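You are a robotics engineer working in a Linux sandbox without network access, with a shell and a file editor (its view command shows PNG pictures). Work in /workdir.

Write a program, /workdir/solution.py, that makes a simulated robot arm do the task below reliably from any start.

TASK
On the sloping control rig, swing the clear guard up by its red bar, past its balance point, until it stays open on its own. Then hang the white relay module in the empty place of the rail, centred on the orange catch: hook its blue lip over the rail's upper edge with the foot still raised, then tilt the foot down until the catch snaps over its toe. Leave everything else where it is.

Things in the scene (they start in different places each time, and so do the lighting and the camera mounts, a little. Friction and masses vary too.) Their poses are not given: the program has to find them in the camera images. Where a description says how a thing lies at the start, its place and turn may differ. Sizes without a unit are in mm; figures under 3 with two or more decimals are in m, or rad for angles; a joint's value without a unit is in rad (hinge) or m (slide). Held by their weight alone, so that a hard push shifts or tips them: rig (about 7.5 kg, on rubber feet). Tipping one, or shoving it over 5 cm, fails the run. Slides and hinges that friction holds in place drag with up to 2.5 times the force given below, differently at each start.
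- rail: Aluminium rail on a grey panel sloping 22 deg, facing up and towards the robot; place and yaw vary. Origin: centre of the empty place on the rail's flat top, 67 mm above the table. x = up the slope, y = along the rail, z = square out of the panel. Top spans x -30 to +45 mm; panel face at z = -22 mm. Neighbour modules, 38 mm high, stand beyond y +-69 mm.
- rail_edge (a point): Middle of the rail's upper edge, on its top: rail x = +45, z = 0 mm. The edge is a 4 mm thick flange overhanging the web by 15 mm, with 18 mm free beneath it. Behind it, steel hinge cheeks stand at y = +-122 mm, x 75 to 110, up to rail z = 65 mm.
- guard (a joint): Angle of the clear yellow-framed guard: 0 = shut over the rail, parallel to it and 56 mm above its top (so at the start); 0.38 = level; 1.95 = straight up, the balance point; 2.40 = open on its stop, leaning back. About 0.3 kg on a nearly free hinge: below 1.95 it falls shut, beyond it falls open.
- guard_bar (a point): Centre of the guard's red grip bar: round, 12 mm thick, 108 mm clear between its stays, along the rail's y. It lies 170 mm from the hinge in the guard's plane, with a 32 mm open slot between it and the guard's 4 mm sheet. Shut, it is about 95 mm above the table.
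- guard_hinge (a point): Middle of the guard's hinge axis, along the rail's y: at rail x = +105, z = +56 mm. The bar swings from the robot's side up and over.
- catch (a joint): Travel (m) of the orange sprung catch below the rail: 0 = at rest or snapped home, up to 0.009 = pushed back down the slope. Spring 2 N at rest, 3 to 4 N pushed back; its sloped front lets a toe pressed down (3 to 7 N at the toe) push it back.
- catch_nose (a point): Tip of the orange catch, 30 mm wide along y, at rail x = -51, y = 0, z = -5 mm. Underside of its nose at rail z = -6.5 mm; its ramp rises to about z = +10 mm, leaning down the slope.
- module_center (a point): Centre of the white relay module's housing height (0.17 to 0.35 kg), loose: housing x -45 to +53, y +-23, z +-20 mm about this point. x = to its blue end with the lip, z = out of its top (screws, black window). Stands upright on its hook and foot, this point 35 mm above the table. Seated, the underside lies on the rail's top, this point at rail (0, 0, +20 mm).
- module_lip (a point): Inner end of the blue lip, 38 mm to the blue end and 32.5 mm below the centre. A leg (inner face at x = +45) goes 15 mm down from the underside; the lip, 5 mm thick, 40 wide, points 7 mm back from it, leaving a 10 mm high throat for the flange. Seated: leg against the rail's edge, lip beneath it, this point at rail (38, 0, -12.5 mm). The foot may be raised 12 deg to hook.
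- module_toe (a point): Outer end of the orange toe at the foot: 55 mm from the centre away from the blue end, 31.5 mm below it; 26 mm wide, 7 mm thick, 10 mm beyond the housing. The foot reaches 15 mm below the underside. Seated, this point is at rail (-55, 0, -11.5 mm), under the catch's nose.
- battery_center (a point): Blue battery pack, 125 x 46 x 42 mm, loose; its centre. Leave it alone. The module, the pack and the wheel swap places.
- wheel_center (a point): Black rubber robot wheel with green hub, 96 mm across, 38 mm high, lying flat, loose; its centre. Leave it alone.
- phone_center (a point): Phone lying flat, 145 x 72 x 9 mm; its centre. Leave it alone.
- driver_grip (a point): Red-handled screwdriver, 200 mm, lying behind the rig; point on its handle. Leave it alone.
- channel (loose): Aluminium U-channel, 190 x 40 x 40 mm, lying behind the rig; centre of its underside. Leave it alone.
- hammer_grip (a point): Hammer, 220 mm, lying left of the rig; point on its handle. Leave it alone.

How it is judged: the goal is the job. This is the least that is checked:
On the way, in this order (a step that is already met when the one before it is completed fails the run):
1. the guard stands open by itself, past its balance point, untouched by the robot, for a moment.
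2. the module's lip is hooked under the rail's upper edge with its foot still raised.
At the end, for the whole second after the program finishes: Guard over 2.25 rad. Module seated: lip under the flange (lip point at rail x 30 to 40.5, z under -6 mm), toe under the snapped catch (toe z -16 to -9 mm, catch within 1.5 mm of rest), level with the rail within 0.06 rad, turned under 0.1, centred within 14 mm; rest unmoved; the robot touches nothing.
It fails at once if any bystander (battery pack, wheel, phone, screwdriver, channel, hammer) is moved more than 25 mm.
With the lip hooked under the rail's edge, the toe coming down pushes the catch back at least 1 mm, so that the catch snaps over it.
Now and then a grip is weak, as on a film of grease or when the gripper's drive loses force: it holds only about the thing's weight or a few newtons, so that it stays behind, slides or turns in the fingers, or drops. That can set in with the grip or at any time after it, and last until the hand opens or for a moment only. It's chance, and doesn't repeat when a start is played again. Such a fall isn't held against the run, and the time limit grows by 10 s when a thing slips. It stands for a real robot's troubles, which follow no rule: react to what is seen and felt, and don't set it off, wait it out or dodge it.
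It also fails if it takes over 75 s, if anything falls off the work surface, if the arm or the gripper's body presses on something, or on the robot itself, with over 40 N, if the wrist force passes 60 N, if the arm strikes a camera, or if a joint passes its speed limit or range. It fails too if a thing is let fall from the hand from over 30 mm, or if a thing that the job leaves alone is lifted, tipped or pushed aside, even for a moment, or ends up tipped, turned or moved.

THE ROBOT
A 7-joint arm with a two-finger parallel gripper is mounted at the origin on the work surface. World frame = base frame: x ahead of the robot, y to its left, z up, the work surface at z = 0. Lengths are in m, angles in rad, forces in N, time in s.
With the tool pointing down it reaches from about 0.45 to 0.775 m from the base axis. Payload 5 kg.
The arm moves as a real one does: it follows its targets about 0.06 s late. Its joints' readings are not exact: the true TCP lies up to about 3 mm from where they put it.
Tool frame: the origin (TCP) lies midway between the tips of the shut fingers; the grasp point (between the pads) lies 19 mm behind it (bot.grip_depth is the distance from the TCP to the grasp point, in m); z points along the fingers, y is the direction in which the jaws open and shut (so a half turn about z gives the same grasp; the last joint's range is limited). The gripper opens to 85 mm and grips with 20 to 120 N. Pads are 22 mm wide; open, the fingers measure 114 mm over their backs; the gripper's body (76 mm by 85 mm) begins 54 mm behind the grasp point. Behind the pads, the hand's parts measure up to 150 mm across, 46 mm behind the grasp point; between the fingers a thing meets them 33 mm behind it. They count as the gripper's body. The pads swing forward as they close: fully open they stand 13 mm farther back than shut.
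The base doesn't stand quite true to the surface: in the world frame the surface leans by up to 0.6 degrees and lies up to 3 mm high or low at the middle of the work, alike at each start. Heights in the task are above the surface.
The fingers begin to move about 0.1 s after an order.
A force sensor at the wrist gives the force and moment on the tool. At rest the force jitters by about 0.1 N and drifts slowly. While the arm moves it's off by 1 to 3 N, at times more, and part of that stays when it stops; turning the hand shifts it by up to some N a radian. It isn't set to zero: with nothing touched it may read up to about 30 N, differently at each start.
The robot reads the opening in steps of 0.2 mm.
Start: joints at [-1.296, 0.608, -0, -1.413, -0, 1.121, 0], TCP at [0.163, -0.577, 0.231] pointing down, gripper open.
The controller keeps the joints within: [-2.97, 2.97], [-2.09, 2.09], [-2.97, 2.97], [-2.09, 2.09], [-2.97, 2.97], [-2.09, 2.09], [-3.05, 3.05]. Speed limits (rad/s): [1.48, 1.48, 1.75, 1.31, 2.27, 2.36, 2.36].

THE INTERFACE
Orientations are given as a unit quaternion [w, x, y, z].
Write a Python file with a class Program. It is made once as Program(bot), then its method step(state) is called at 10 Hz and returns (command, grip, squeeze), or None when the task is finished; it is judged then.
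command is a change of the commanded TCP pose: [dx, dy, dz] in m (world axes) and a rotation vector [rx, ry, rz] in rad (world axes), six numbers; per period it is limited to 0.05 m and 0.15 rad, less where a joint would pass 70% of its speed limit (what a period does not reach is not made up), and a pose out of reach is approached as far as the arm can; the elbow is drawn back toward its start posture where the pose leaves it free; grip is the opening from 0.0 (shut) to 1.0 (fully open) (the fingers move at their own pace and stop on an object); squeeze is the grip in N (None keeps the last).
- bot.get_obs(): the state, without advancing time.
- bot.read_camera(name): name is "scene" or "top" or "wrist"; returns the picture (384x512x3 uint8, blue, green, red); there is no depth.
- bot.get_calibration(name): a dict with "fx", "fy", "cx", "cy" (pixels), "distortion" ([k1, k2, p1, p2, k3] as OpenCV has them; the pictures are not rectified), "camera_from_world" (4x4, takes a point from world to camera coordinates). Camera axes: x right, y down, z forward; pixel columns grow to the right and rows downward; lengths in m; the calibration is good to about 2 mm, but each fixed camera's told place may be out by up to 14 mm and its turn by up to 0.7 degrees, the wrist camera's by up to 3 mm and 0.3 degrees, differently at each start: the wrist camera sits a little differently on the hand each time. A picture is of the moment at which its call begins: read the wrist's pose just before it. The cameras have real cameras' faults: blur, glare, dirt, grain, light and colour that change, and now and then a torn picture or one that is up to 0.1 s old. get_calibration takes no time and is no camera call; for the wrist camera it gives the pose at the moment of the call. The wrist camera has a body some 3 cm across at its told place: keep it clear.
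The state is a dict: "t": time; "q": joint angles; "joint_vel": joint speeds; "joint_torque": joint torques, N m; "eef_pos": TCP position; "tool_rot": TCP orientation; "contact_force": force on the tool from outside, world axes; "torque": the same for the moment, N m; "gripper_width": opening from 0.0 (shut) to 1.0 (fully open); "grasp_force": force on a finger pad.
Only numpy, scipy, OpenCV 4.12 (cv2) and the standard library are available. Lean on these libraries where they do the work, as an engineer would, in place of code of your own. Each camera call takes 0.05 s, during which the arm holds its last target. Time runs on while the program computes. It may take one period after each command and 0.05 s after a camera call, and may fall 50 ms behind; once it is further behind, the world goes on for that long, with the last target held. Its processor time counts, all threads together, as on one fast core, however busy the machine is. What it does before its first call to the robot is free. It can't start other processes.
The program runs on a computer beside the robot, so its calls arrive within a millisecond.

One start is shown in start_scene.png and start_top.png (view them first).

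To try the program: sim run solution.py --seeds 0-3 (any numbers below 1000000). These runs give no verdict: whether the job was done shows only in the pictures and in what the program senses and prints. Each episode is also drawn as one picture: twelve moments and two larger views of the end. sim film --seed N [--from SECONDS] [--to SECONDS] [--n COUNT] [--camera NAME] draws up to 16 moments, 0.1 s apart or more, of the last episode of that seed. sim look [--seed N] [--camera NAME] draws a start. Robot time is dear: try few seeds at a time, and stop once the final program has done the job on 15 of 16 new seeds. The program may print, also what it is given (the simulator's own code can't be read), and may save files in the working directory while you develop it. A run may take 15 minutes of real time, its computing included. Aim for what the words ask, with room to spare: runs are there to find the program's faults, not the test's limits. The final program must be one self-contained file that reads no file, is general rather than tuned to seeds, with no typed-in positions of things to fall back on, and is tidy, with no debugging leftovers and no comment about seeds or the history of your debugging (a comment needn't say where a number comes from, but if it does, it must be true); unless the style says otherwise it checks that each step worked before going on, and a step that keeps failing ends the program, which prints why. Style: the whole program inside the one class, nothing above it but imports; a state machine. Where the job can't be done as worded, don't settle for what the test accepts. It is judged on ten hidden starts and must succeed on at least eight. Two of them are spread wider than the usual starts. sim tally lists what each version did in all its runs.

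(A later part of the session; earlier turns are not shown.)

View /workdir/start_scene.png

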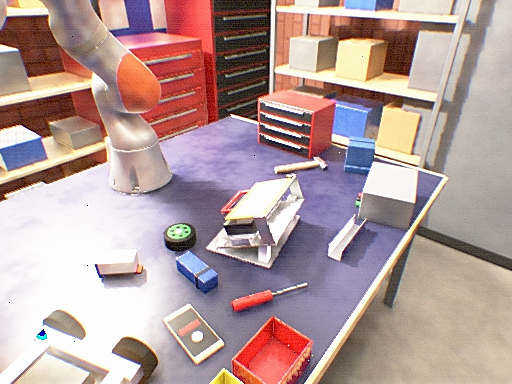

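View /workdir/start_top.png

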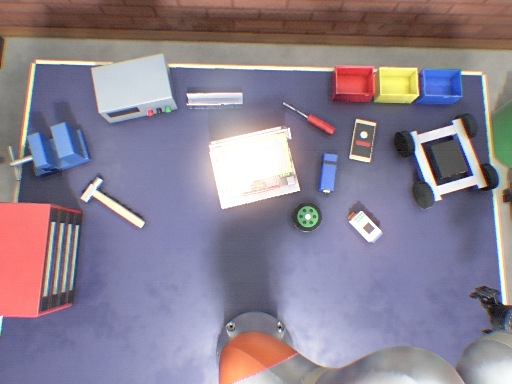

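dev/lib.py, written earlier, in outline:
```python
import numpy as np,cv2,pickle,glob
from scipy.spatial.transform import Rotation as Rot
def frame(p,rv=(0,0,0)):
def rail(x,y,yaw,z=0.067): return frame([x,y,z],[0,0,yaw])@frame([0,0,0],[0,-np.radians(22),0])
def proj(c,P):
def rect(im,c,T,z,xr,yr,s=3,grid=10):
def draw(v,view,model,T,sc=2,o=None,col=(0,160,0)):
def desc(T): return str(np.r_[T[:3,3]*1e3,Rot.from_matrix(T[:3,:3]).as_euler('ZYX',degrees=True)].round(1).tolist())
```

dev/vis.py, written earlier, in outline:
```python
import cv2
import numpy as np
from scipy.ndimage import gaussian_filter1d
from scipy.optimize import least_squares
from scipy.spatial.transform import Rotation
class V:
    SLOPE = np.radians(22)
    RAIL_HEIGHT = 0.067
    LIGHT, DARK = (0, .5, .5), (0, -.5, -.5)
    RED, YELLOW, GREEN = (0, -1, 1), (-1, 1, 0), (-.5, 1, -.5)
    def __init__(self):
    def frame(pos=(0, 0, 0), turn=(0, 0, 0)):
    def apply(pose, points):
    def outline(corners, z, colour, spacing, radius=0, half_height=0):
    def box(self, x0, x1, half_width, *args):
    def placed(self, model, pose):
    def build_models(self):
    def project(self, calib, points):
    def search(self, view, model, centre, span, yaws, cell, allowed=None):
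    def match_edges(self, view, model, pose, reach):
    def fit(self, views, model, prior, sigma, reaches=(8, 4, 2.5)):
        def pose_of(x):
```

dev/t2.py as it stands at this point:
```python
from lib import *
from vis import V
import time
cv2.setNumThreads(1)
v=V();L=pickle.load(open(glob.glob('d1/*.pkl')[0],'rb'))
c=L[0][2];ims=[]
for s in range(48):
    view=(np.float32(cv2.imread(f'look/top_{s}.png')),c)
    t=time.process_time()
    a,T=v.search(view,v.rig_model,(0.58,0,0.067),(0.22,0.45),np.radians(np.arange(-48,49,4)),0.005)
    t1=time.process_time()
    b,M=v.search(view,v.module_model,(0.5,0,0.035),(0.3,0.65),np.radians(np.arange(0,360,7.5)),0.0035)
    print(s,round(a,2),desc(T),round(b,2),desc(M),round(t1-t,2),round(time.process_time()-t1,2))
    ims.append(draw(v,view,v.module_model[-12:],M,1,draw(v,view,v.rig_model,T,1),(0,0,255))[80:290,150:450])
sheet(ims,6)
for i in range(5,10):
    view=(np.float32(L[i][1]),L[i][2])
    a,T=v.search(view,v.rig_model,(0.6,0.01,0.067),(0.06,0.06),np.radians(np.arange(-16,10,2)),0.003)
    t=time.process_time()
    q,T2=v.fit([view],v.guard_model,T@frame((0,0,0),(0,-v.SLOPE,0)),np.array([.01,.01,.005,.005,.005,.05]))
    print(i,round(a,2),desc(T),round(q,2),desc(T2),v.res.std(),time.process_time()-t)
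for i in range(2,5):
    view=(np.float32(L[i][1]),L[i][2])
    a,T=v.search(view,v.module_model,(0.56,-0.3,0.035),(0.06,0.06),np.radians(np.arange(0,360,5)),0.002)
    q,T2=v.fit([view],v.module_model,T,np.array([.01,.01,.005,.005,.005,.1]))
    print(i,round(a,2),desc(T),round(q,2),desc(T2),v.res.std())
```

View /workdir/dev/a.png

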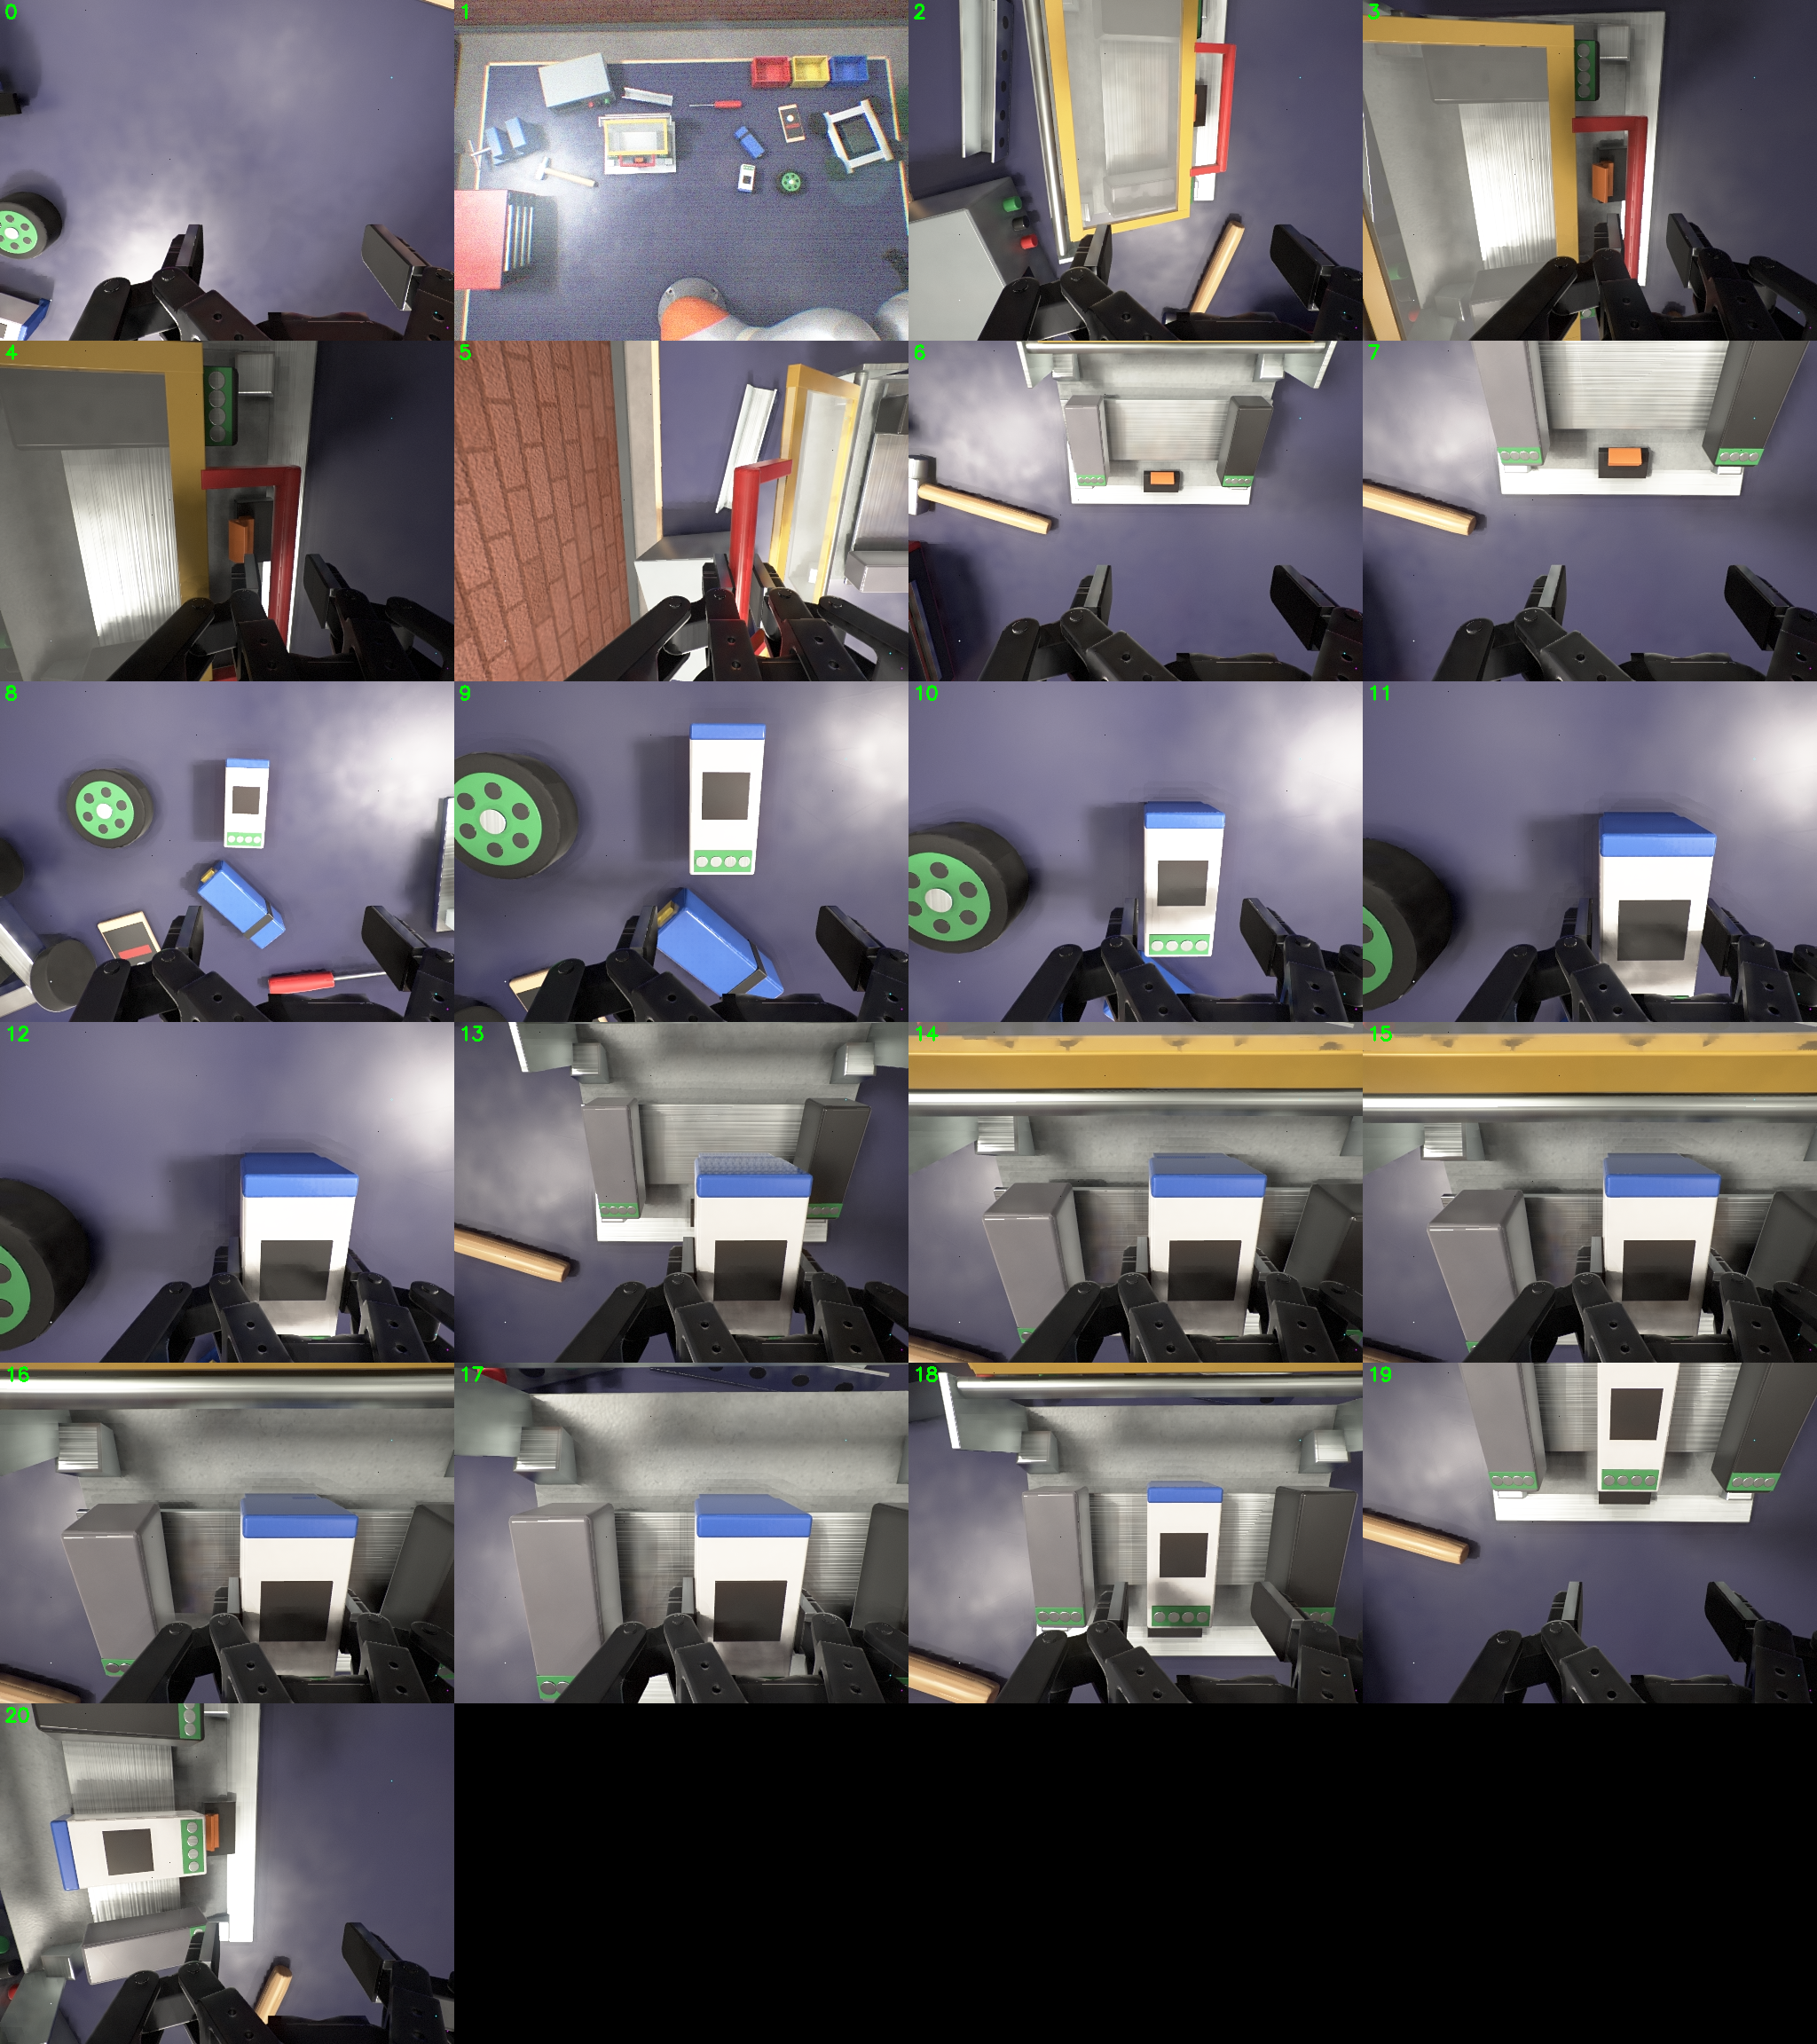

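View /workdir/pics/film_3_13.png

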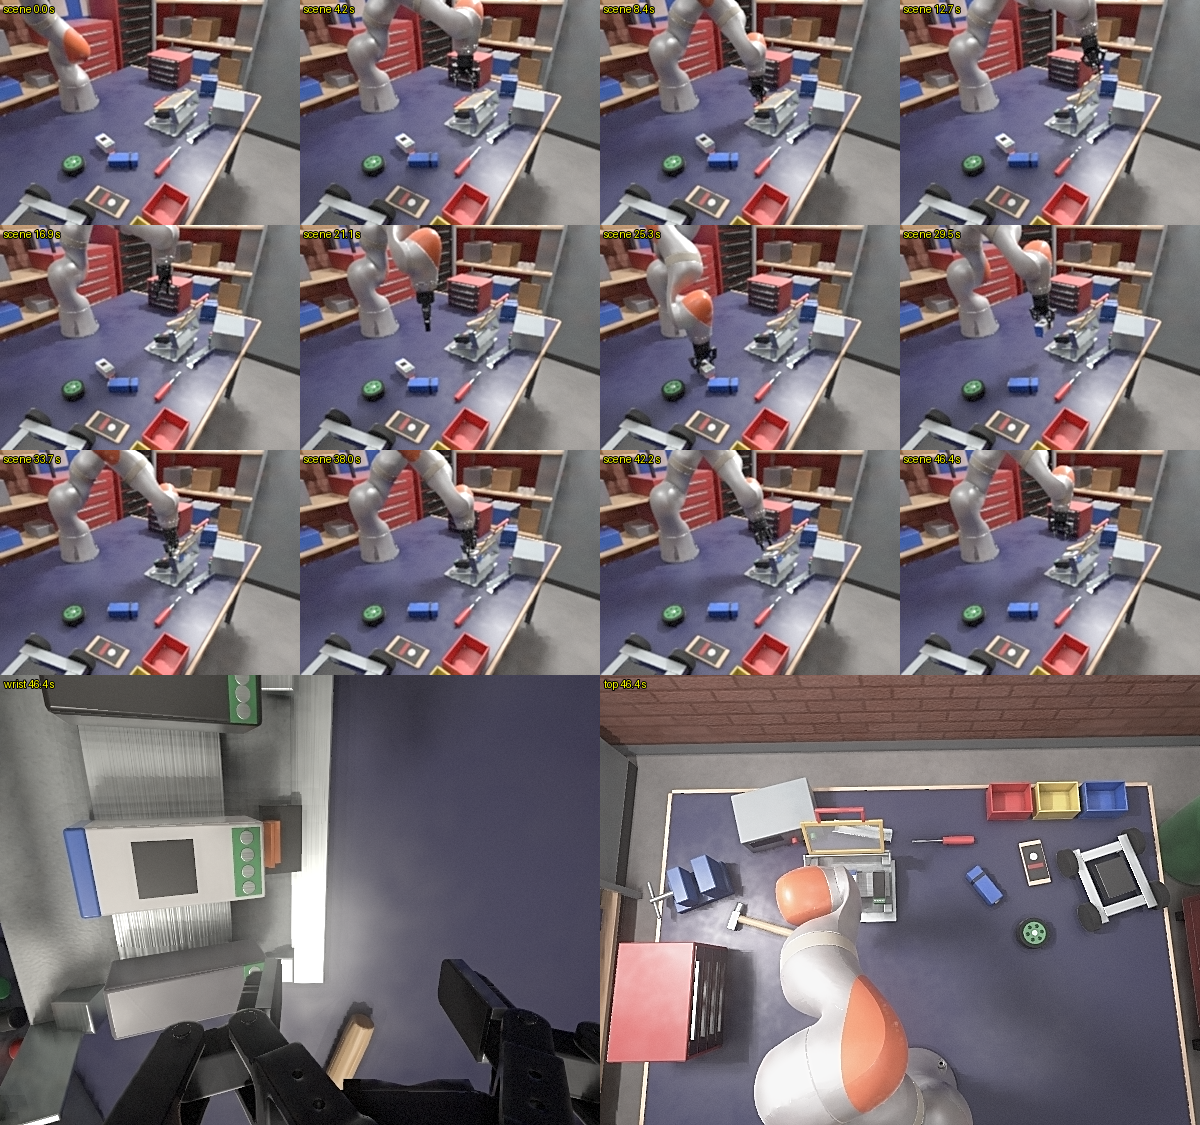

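```bash
cd /workdir/dev; cat > t3.py <<'E'
from lib import *
from vis import V
from scipy.optimize import least_squares
v=V();A=pickle.load(open(glob.glob('d1/*.pkl')[0],'rb'));B=pickle.load(open('logs/6580.pkl','rb'))
def hand(o): return frame(o['eef_pos'],Rot.from_quat(o['tool_rot'],scalar_first=True).as_rotvec())
ims=[]
for e in (A[6],B[0]):
    H=hand(e[3]);sc=5
    o=cv2.resize(np.uint8(255*(e[1]/255.)**.6),None,fx=sc,fy=sc,interpolation=cv2.INTER_CUBIC)
    P=np.array([(x,y,z) for x in(-11,11) for y in(-50,-42.5,42.5,50) for z in(-13,-23,-33,-50)])*1e-3
    for p in v.project(e[2],v.apply(H,P)): cv2.circle(o,tuple(int(a) for a in (p+.5)*sc),3,(0,255,0),-1)
    ims.append(o[235*sc:365*sc,160*sc:]); print(desc(np.linalg.inv(e[2]['camera_from_world']@H)))
sheet(ims,1)
T=rail(.5976,.1881,np.radians(.9),.0627)
sg=np.array([.01,.01,.005,.005,.005,.05])
for i in (2,3,4):
    q,T2=v.fit([(np.float32(B[i][1]),B[i][2])],v.guard_model,T,sg);print(i,q,desc(T2))
G=T@frame((.105,0,.056),(0,2.35,0))@frame((-.105,0,-.056))
q,G=v.fit([(np.float32(B[5][1]),B[5][2])],v.guard_model,G,sg*2,(12,8,4,2.5));print(q,desc(np.linalg.inv(hand(B[5][3]))@G@frame((-.065,0,.056))),desc(np.linalg.inv(T)@G@frame((.105,0,.056))))
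sheet([rect(B[i][1],B[i][2],T,z,(-90,120),(-130,130),3) for i,z in((2,57),(3,57),(4,57),(6,35),(7,35),(6,-3))],3,'b.png')
E
python3 t3.py
```

View /workdir/dev/a.png

View /workdir/dev/b.png

```text
[78.6, -24.4, -141.8, 90.0, 0.1, -17.8]
[78.6, -24.4, -141.8, 90.0, 0.1, -17.8]
2 0.8148148148148148 [597.7, 187.9, 62.9, 1.0, -22.1, -0.1]
3 0.5648148148148148 [598.0, 188.3, 63.3, 0.9, -23.0, -0.1]
4 0.3333333333333333 [597.5, 188.4, 61.6, 0.9, -22.0, -0.0]
0.5370370370370371 [-0.3, 1.4, -19.9, 89.3, -46.6, 1.7] [104.9, -0.9, 56.5, -179.8, 46.8, -178.9]
```

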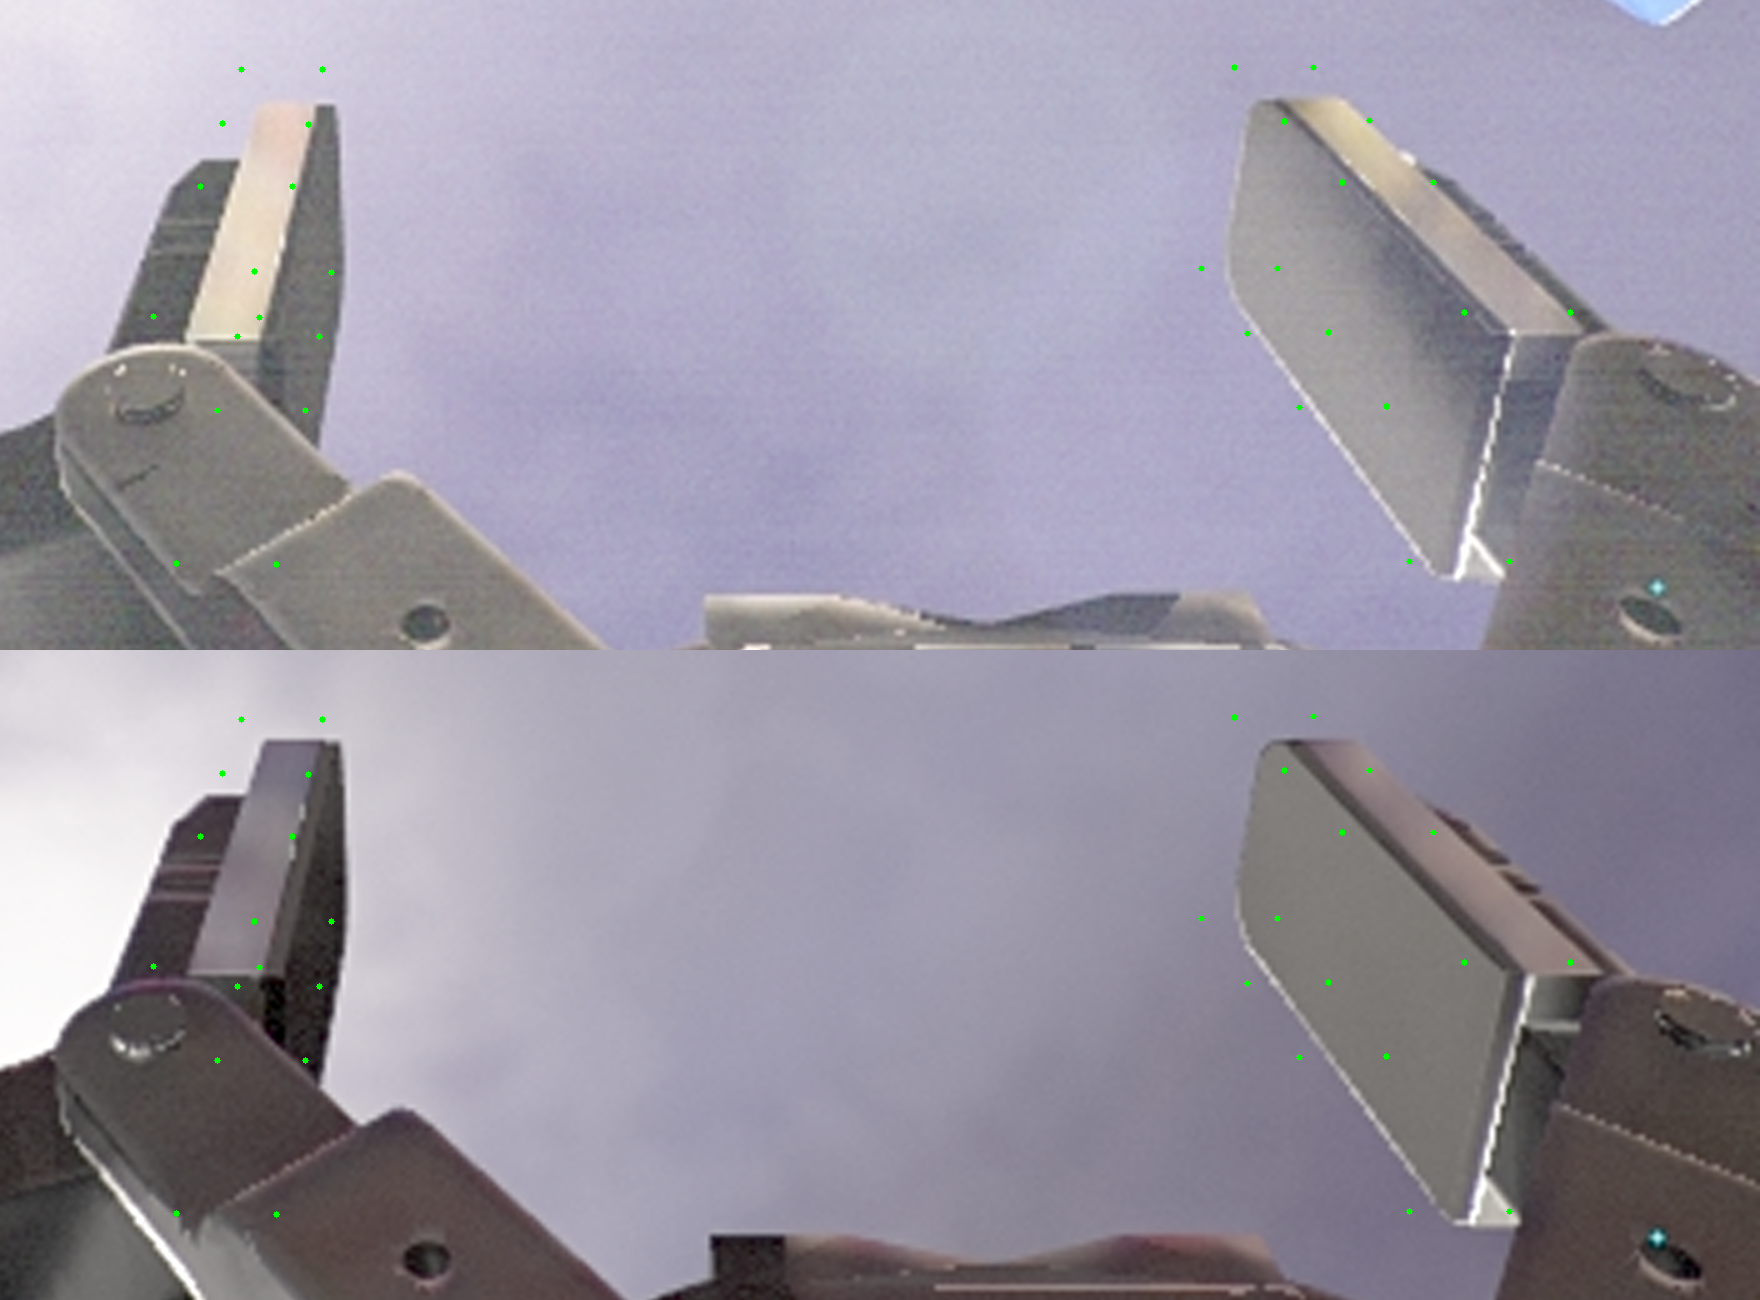

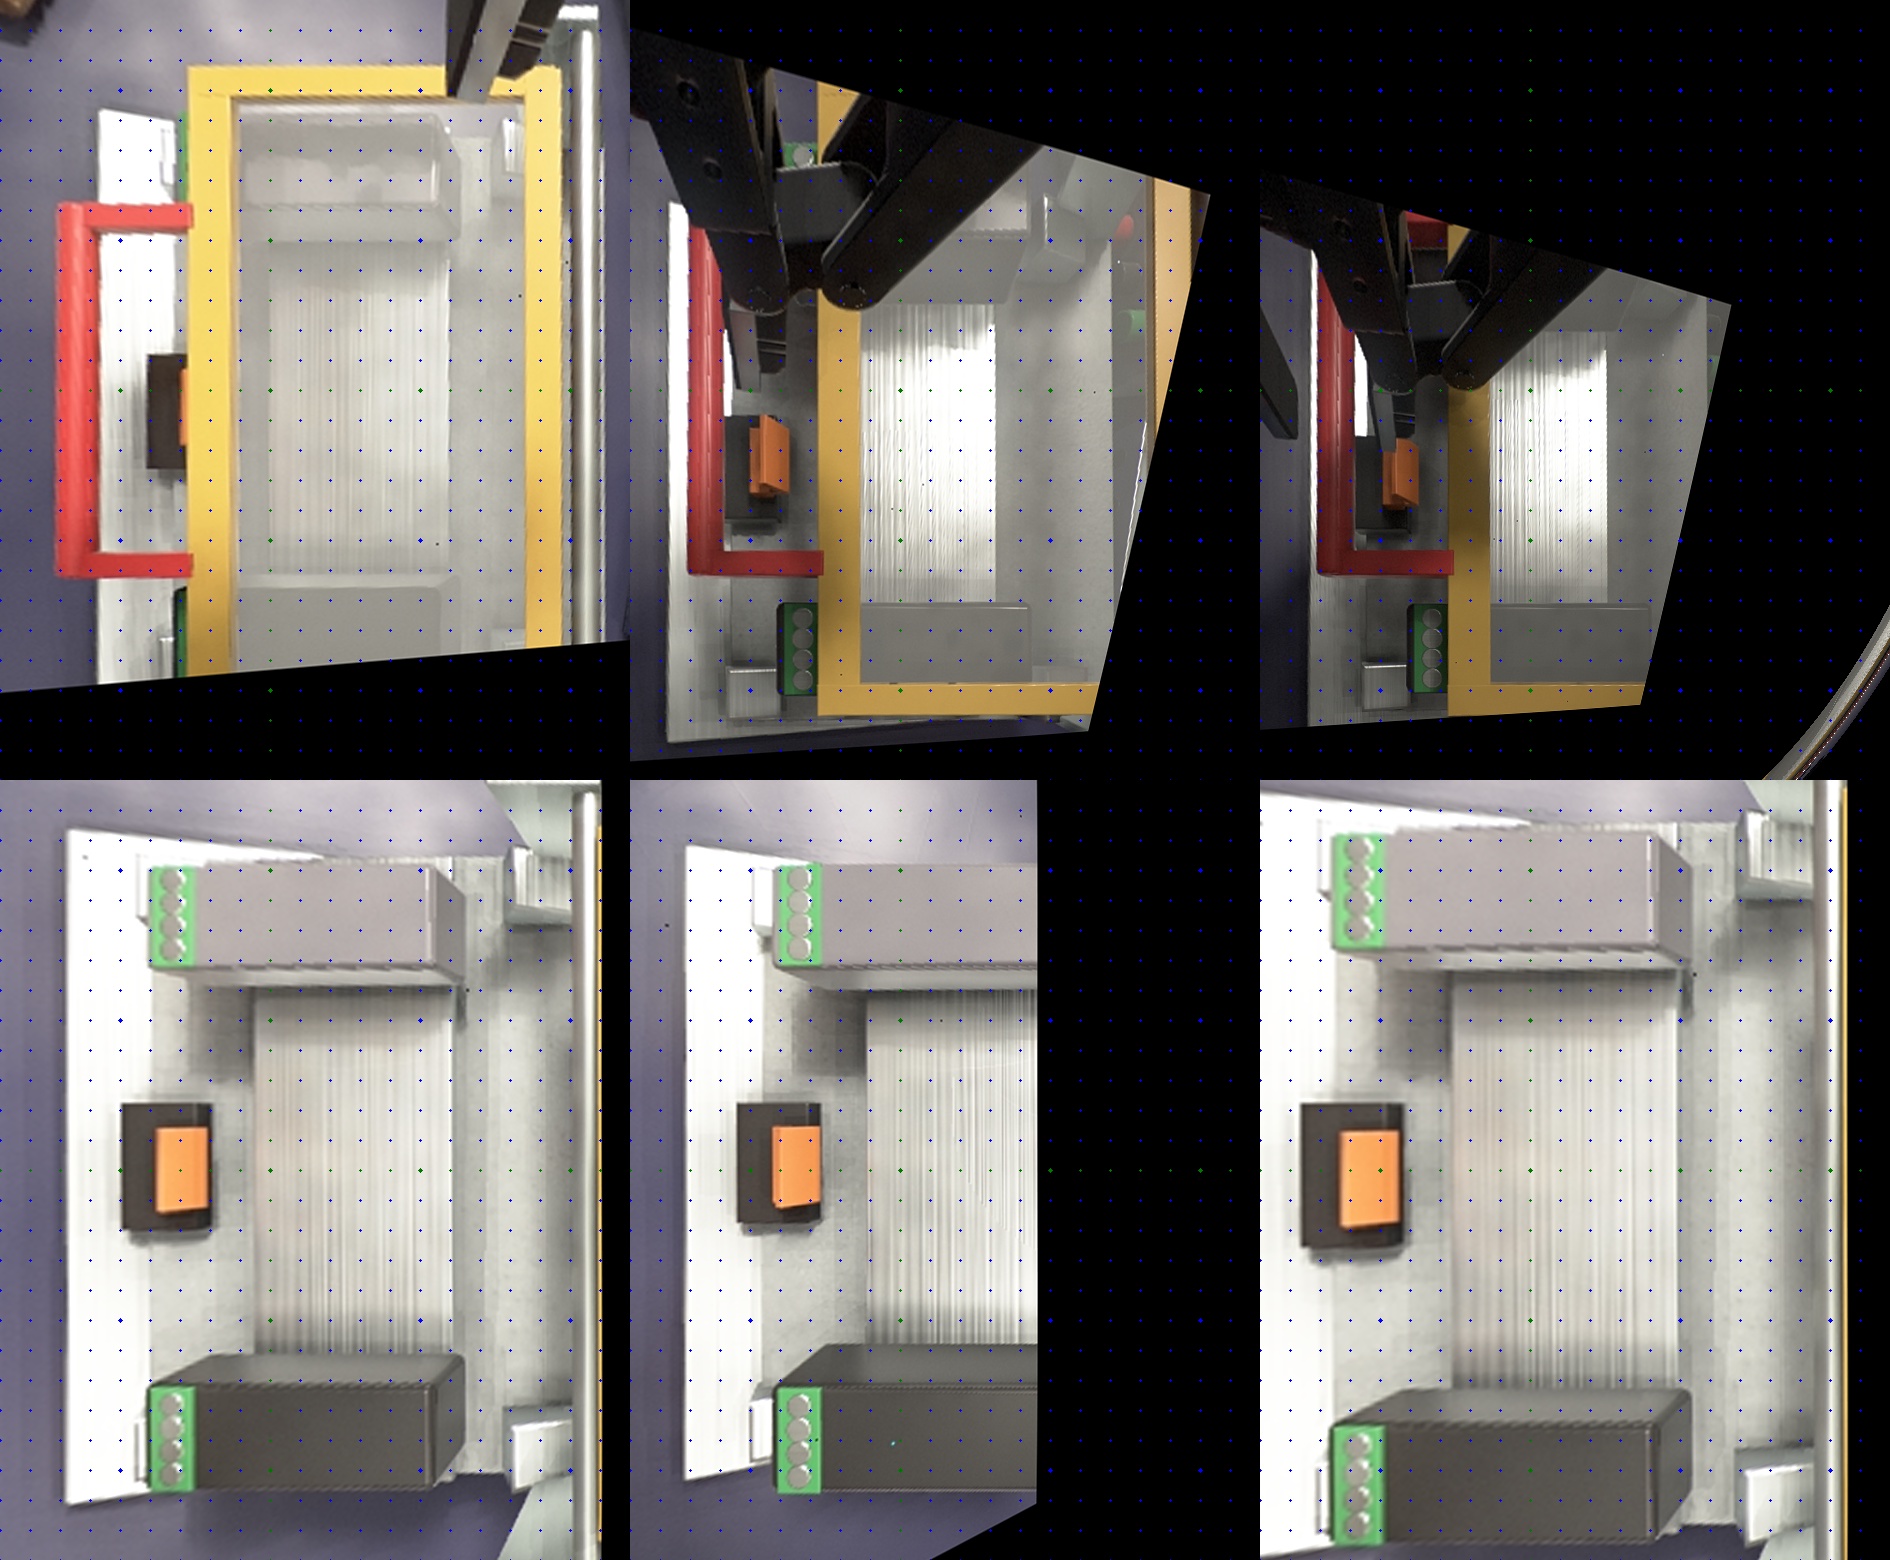

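```bash
cd /workdir; ls dev; for s in $(seq 12 39); do f=$(sim look --seed $s --camera wrist | sed 's/picture: //'); mv $f dev/look/wrist_$s.png; done; cd dev; cat > t4.py <<'E'
from lib import *
from vis import V
v=V();A=pickle.load(open(glob.glob('d1/*.pkl')[0],'rb'));B=pickle.load(open('logs/6580.pkl','rb'))
def hand(o): return frame(o['eef_pos'],Rot.from_quat(o['tool_rot'],scalar_first=True).as_rotvec())
c=dict(B[0][2]);c['camera_from_world']=c['camera_from_world']@hand(B[0][3])
m=np.vstack([v.outline([(-8,42.7),(10.5,42.7),(10.5,49.5)],-15,v.DARK,2),v.outline([(10.5,-49.5),(10.5,-42.7),(-8,-42.7)],-15,v.DARK,2)])
R=[]
for s in range(40):
    im=np.float32(cv2.imread(f'look/wrist_{s}.png'))
    q,T=v.fit([(im,c)],m,np.eye(4),np.array([.003,.003,.002,1e-5,1e-5,1e-5]),(10,8,4,2.5));R.append(T[:3,3]*1e3);print(s,round(q,2),R[-1].round(1),end=' | ')
print('\n',np.mean(R,0),np.std(R,0))
# in-hand model
line=v.outline
for name,hm in (('top',np.vstack([line([(12,-23),(45,-23),(45,23),(12,23)],20,v.LIGHT,4),v.box(-5,25,15,20.5,v.DARK,5)])),):
  for hm2 in (hm,np.vstack([hm,line([(53,-20),(53,20)],-35,(1,0,-1),5)])):
    for i in range(12,18):
        q,T=v.fit([(np.float32(B[i][1]),c)],hm2,frame((-.001,.0022,-.0165),(np.pi,0,0)),np.array([.005,.002,.005,.005,.15,.005]));print(i,round(q,2),desc(T))
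# clearance
ct=A[0][2];out=[]
for s in range(48):
    view=(np.float32(cv2.imread(f'look/top_{s}.png')),ct)
    a,T=v.search(view,v.rig_model,(0.58,0,0.067),(0.22,0.45),np.radians(np.arange(-48,49,4)),0.005)
    b,M=v.search(view,v.module_model,(0.5,0,0.035),(0.3,0.65),np.radians(np.arange(0,360,7.5)),0.0035)
    if b>.55: X=np.linalg.inv(T)@M; out.append((s,*(X[:2,3]*1e3).round(),*(v.apply(X,(.0786,.0244,0))[:2]*1e3).round()))
out=np.array(out);print(out[np.argsort(-out[:,2])[:6]]);print(out[np.argsort(-out[:,4])[:6]])
E
python3 t4.py
```

```text
a.png
b.png
d0
d1
lib.py
logs
look
mont.py
probe0.py
probe1.py
proto.py
proto_base.py
show.py
t1.py
t2.py
t3.py
tr.py
vis.py
wrap_tail.py
0 1.0 [-2.7  1.4  1.4] | 1 0.96 [-2.2 -1.4  1.8] | 2 1.0 [-3.2  1.   2.3] | 3 1.0 [-0.5  0.7  0.6] | 4 0.75 [ 1.8 -1.6  0.1] | 5 1.0 [0.9 1.3 3.8] | 6 0.75 [ 1.  -0.6 -3.5] | 7 1.0 [-0.8 -0.2  1.2] | 8 0.92 [-1.5 -0.5  1.2] | 9 1.0 [-0.9  1.8  1.4] | 10 1.0 [-3.  -1.4  3.9] | 11 0.92 [-3.1  1.3  2.4] | 12 0.88 [-1.3  0.3  0.8] | 13 1.0 [-1.1  2.1  0.8] | 14 0.92 [-1.9  1.3  1.3] | 15 0.54 [ 0.2 -1.9 -0.6] | 16 0.96 [-2.5  0.3  0.7] | 17 1.0 [0.8 0.1 0.2] | 18 0.75 [-1.  -0.8 -3. ] | 19 0.92 [-1.8 -1.   2.6] | 20 1.0 [-0.8  0.7  0.9] | 21 1.0 [0.3 0.7 0.9] | 22 1.0 [-1.9  1.   2.7] | 23 1.0 [-1.3  0.9 -0.6] | 24 1.0 [ 1.3 -1.7  3.2] | 25 0.54 [-0.1 -0.7 -2. ] | 26 0.75 [-1.7 -1.7 -1.8] | 27 1.0 [-0.8  2.4  3.1] | 28 0.96 [ 0.4 -0.6  2.8] | 29 1.0 [-2.5  0.9  0.7] | 30 0.96 [-3.2  0.5  4.2] | 31 0.88 [ 2.   1.1 -1.2] | 32 1.0 [-0.9  0.1  1.3] | 33 1.0 [1.5 0.6 3. ] | 34 1.0 [-2.5 -0.5  0.9] | 35 0.79 [-0.7 -1.   0. ] | 36 1.0 [-0.7  1.7  3.6] | 37 1.0 [-2.  -0.2  4.2] | 38 0.96 [-1.9  1.3  0.5] | 39 0.96 [0.6 2.  1.6] | 
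 [-0.94367638  0.24339894  1.18303345] [1.43333946 1.15603663 1.84642512]
12 0.77 [-1.3, 2.4, -16.6, -0.2, -0.5, 180.0]
13 0.73 [-1.2, 2.2, -16.6, -0.6, -0.3, 179.9]
14 0.71 [-1.1, 2.2, -16.8, -0.7, -0.1, 179.9]
15 0.73 [-1.2, 2.2, -16.8, -0.7, -0.3, 179.9]
16 0.73 [-1.2, 2.2, -16.8, -0.7, -0.1, 180.0]
17 0.75 [-1.2, 2.2, -17.0, -0.7, -1.0, 180.0]
12 0.8 [-0.4, 2.2, -16.7, -0.3, 0.9, -179.9]
13 0.78 [-0.4, 2.1, -17.0, -1.0, 1.0, -180.0]
14 0.82 [-0.4, 2.1, -17.1, -1.0, 0.9, 180.0]
15 0.8 [-0.4, 2.1, -17.1, -1.0, 0.7, -180.0]
16 0.8 [-0.4, 2.1, -17.1, -1.0, 0.9, -180.0]
17 0.82 [-0.4, 2.0, -17.3, -0.9, 0.3, -180.0]
[[   9. -199. -132. -234. -207.]
 [   1. -209. -176. -287. -204.]
 [  43. -223. -184. -161. -237.]
 [  42.  -98. -199.  -20. -224.]
 [   2.  112. -220.  154. -150.]
 [  46.  -95. -241. -162. -288.]]
[[   2.  112. -220.  154. -150.]
 [  22.  -94. -264. -102. -182.]
 [   1. -209. -176. -287. -204.]
 [   9. -199. -132. -234. -207.]
 [  42.  -98. -199.  -20. -224.]
 [  45. -220. -308. -211. -227.]]
```

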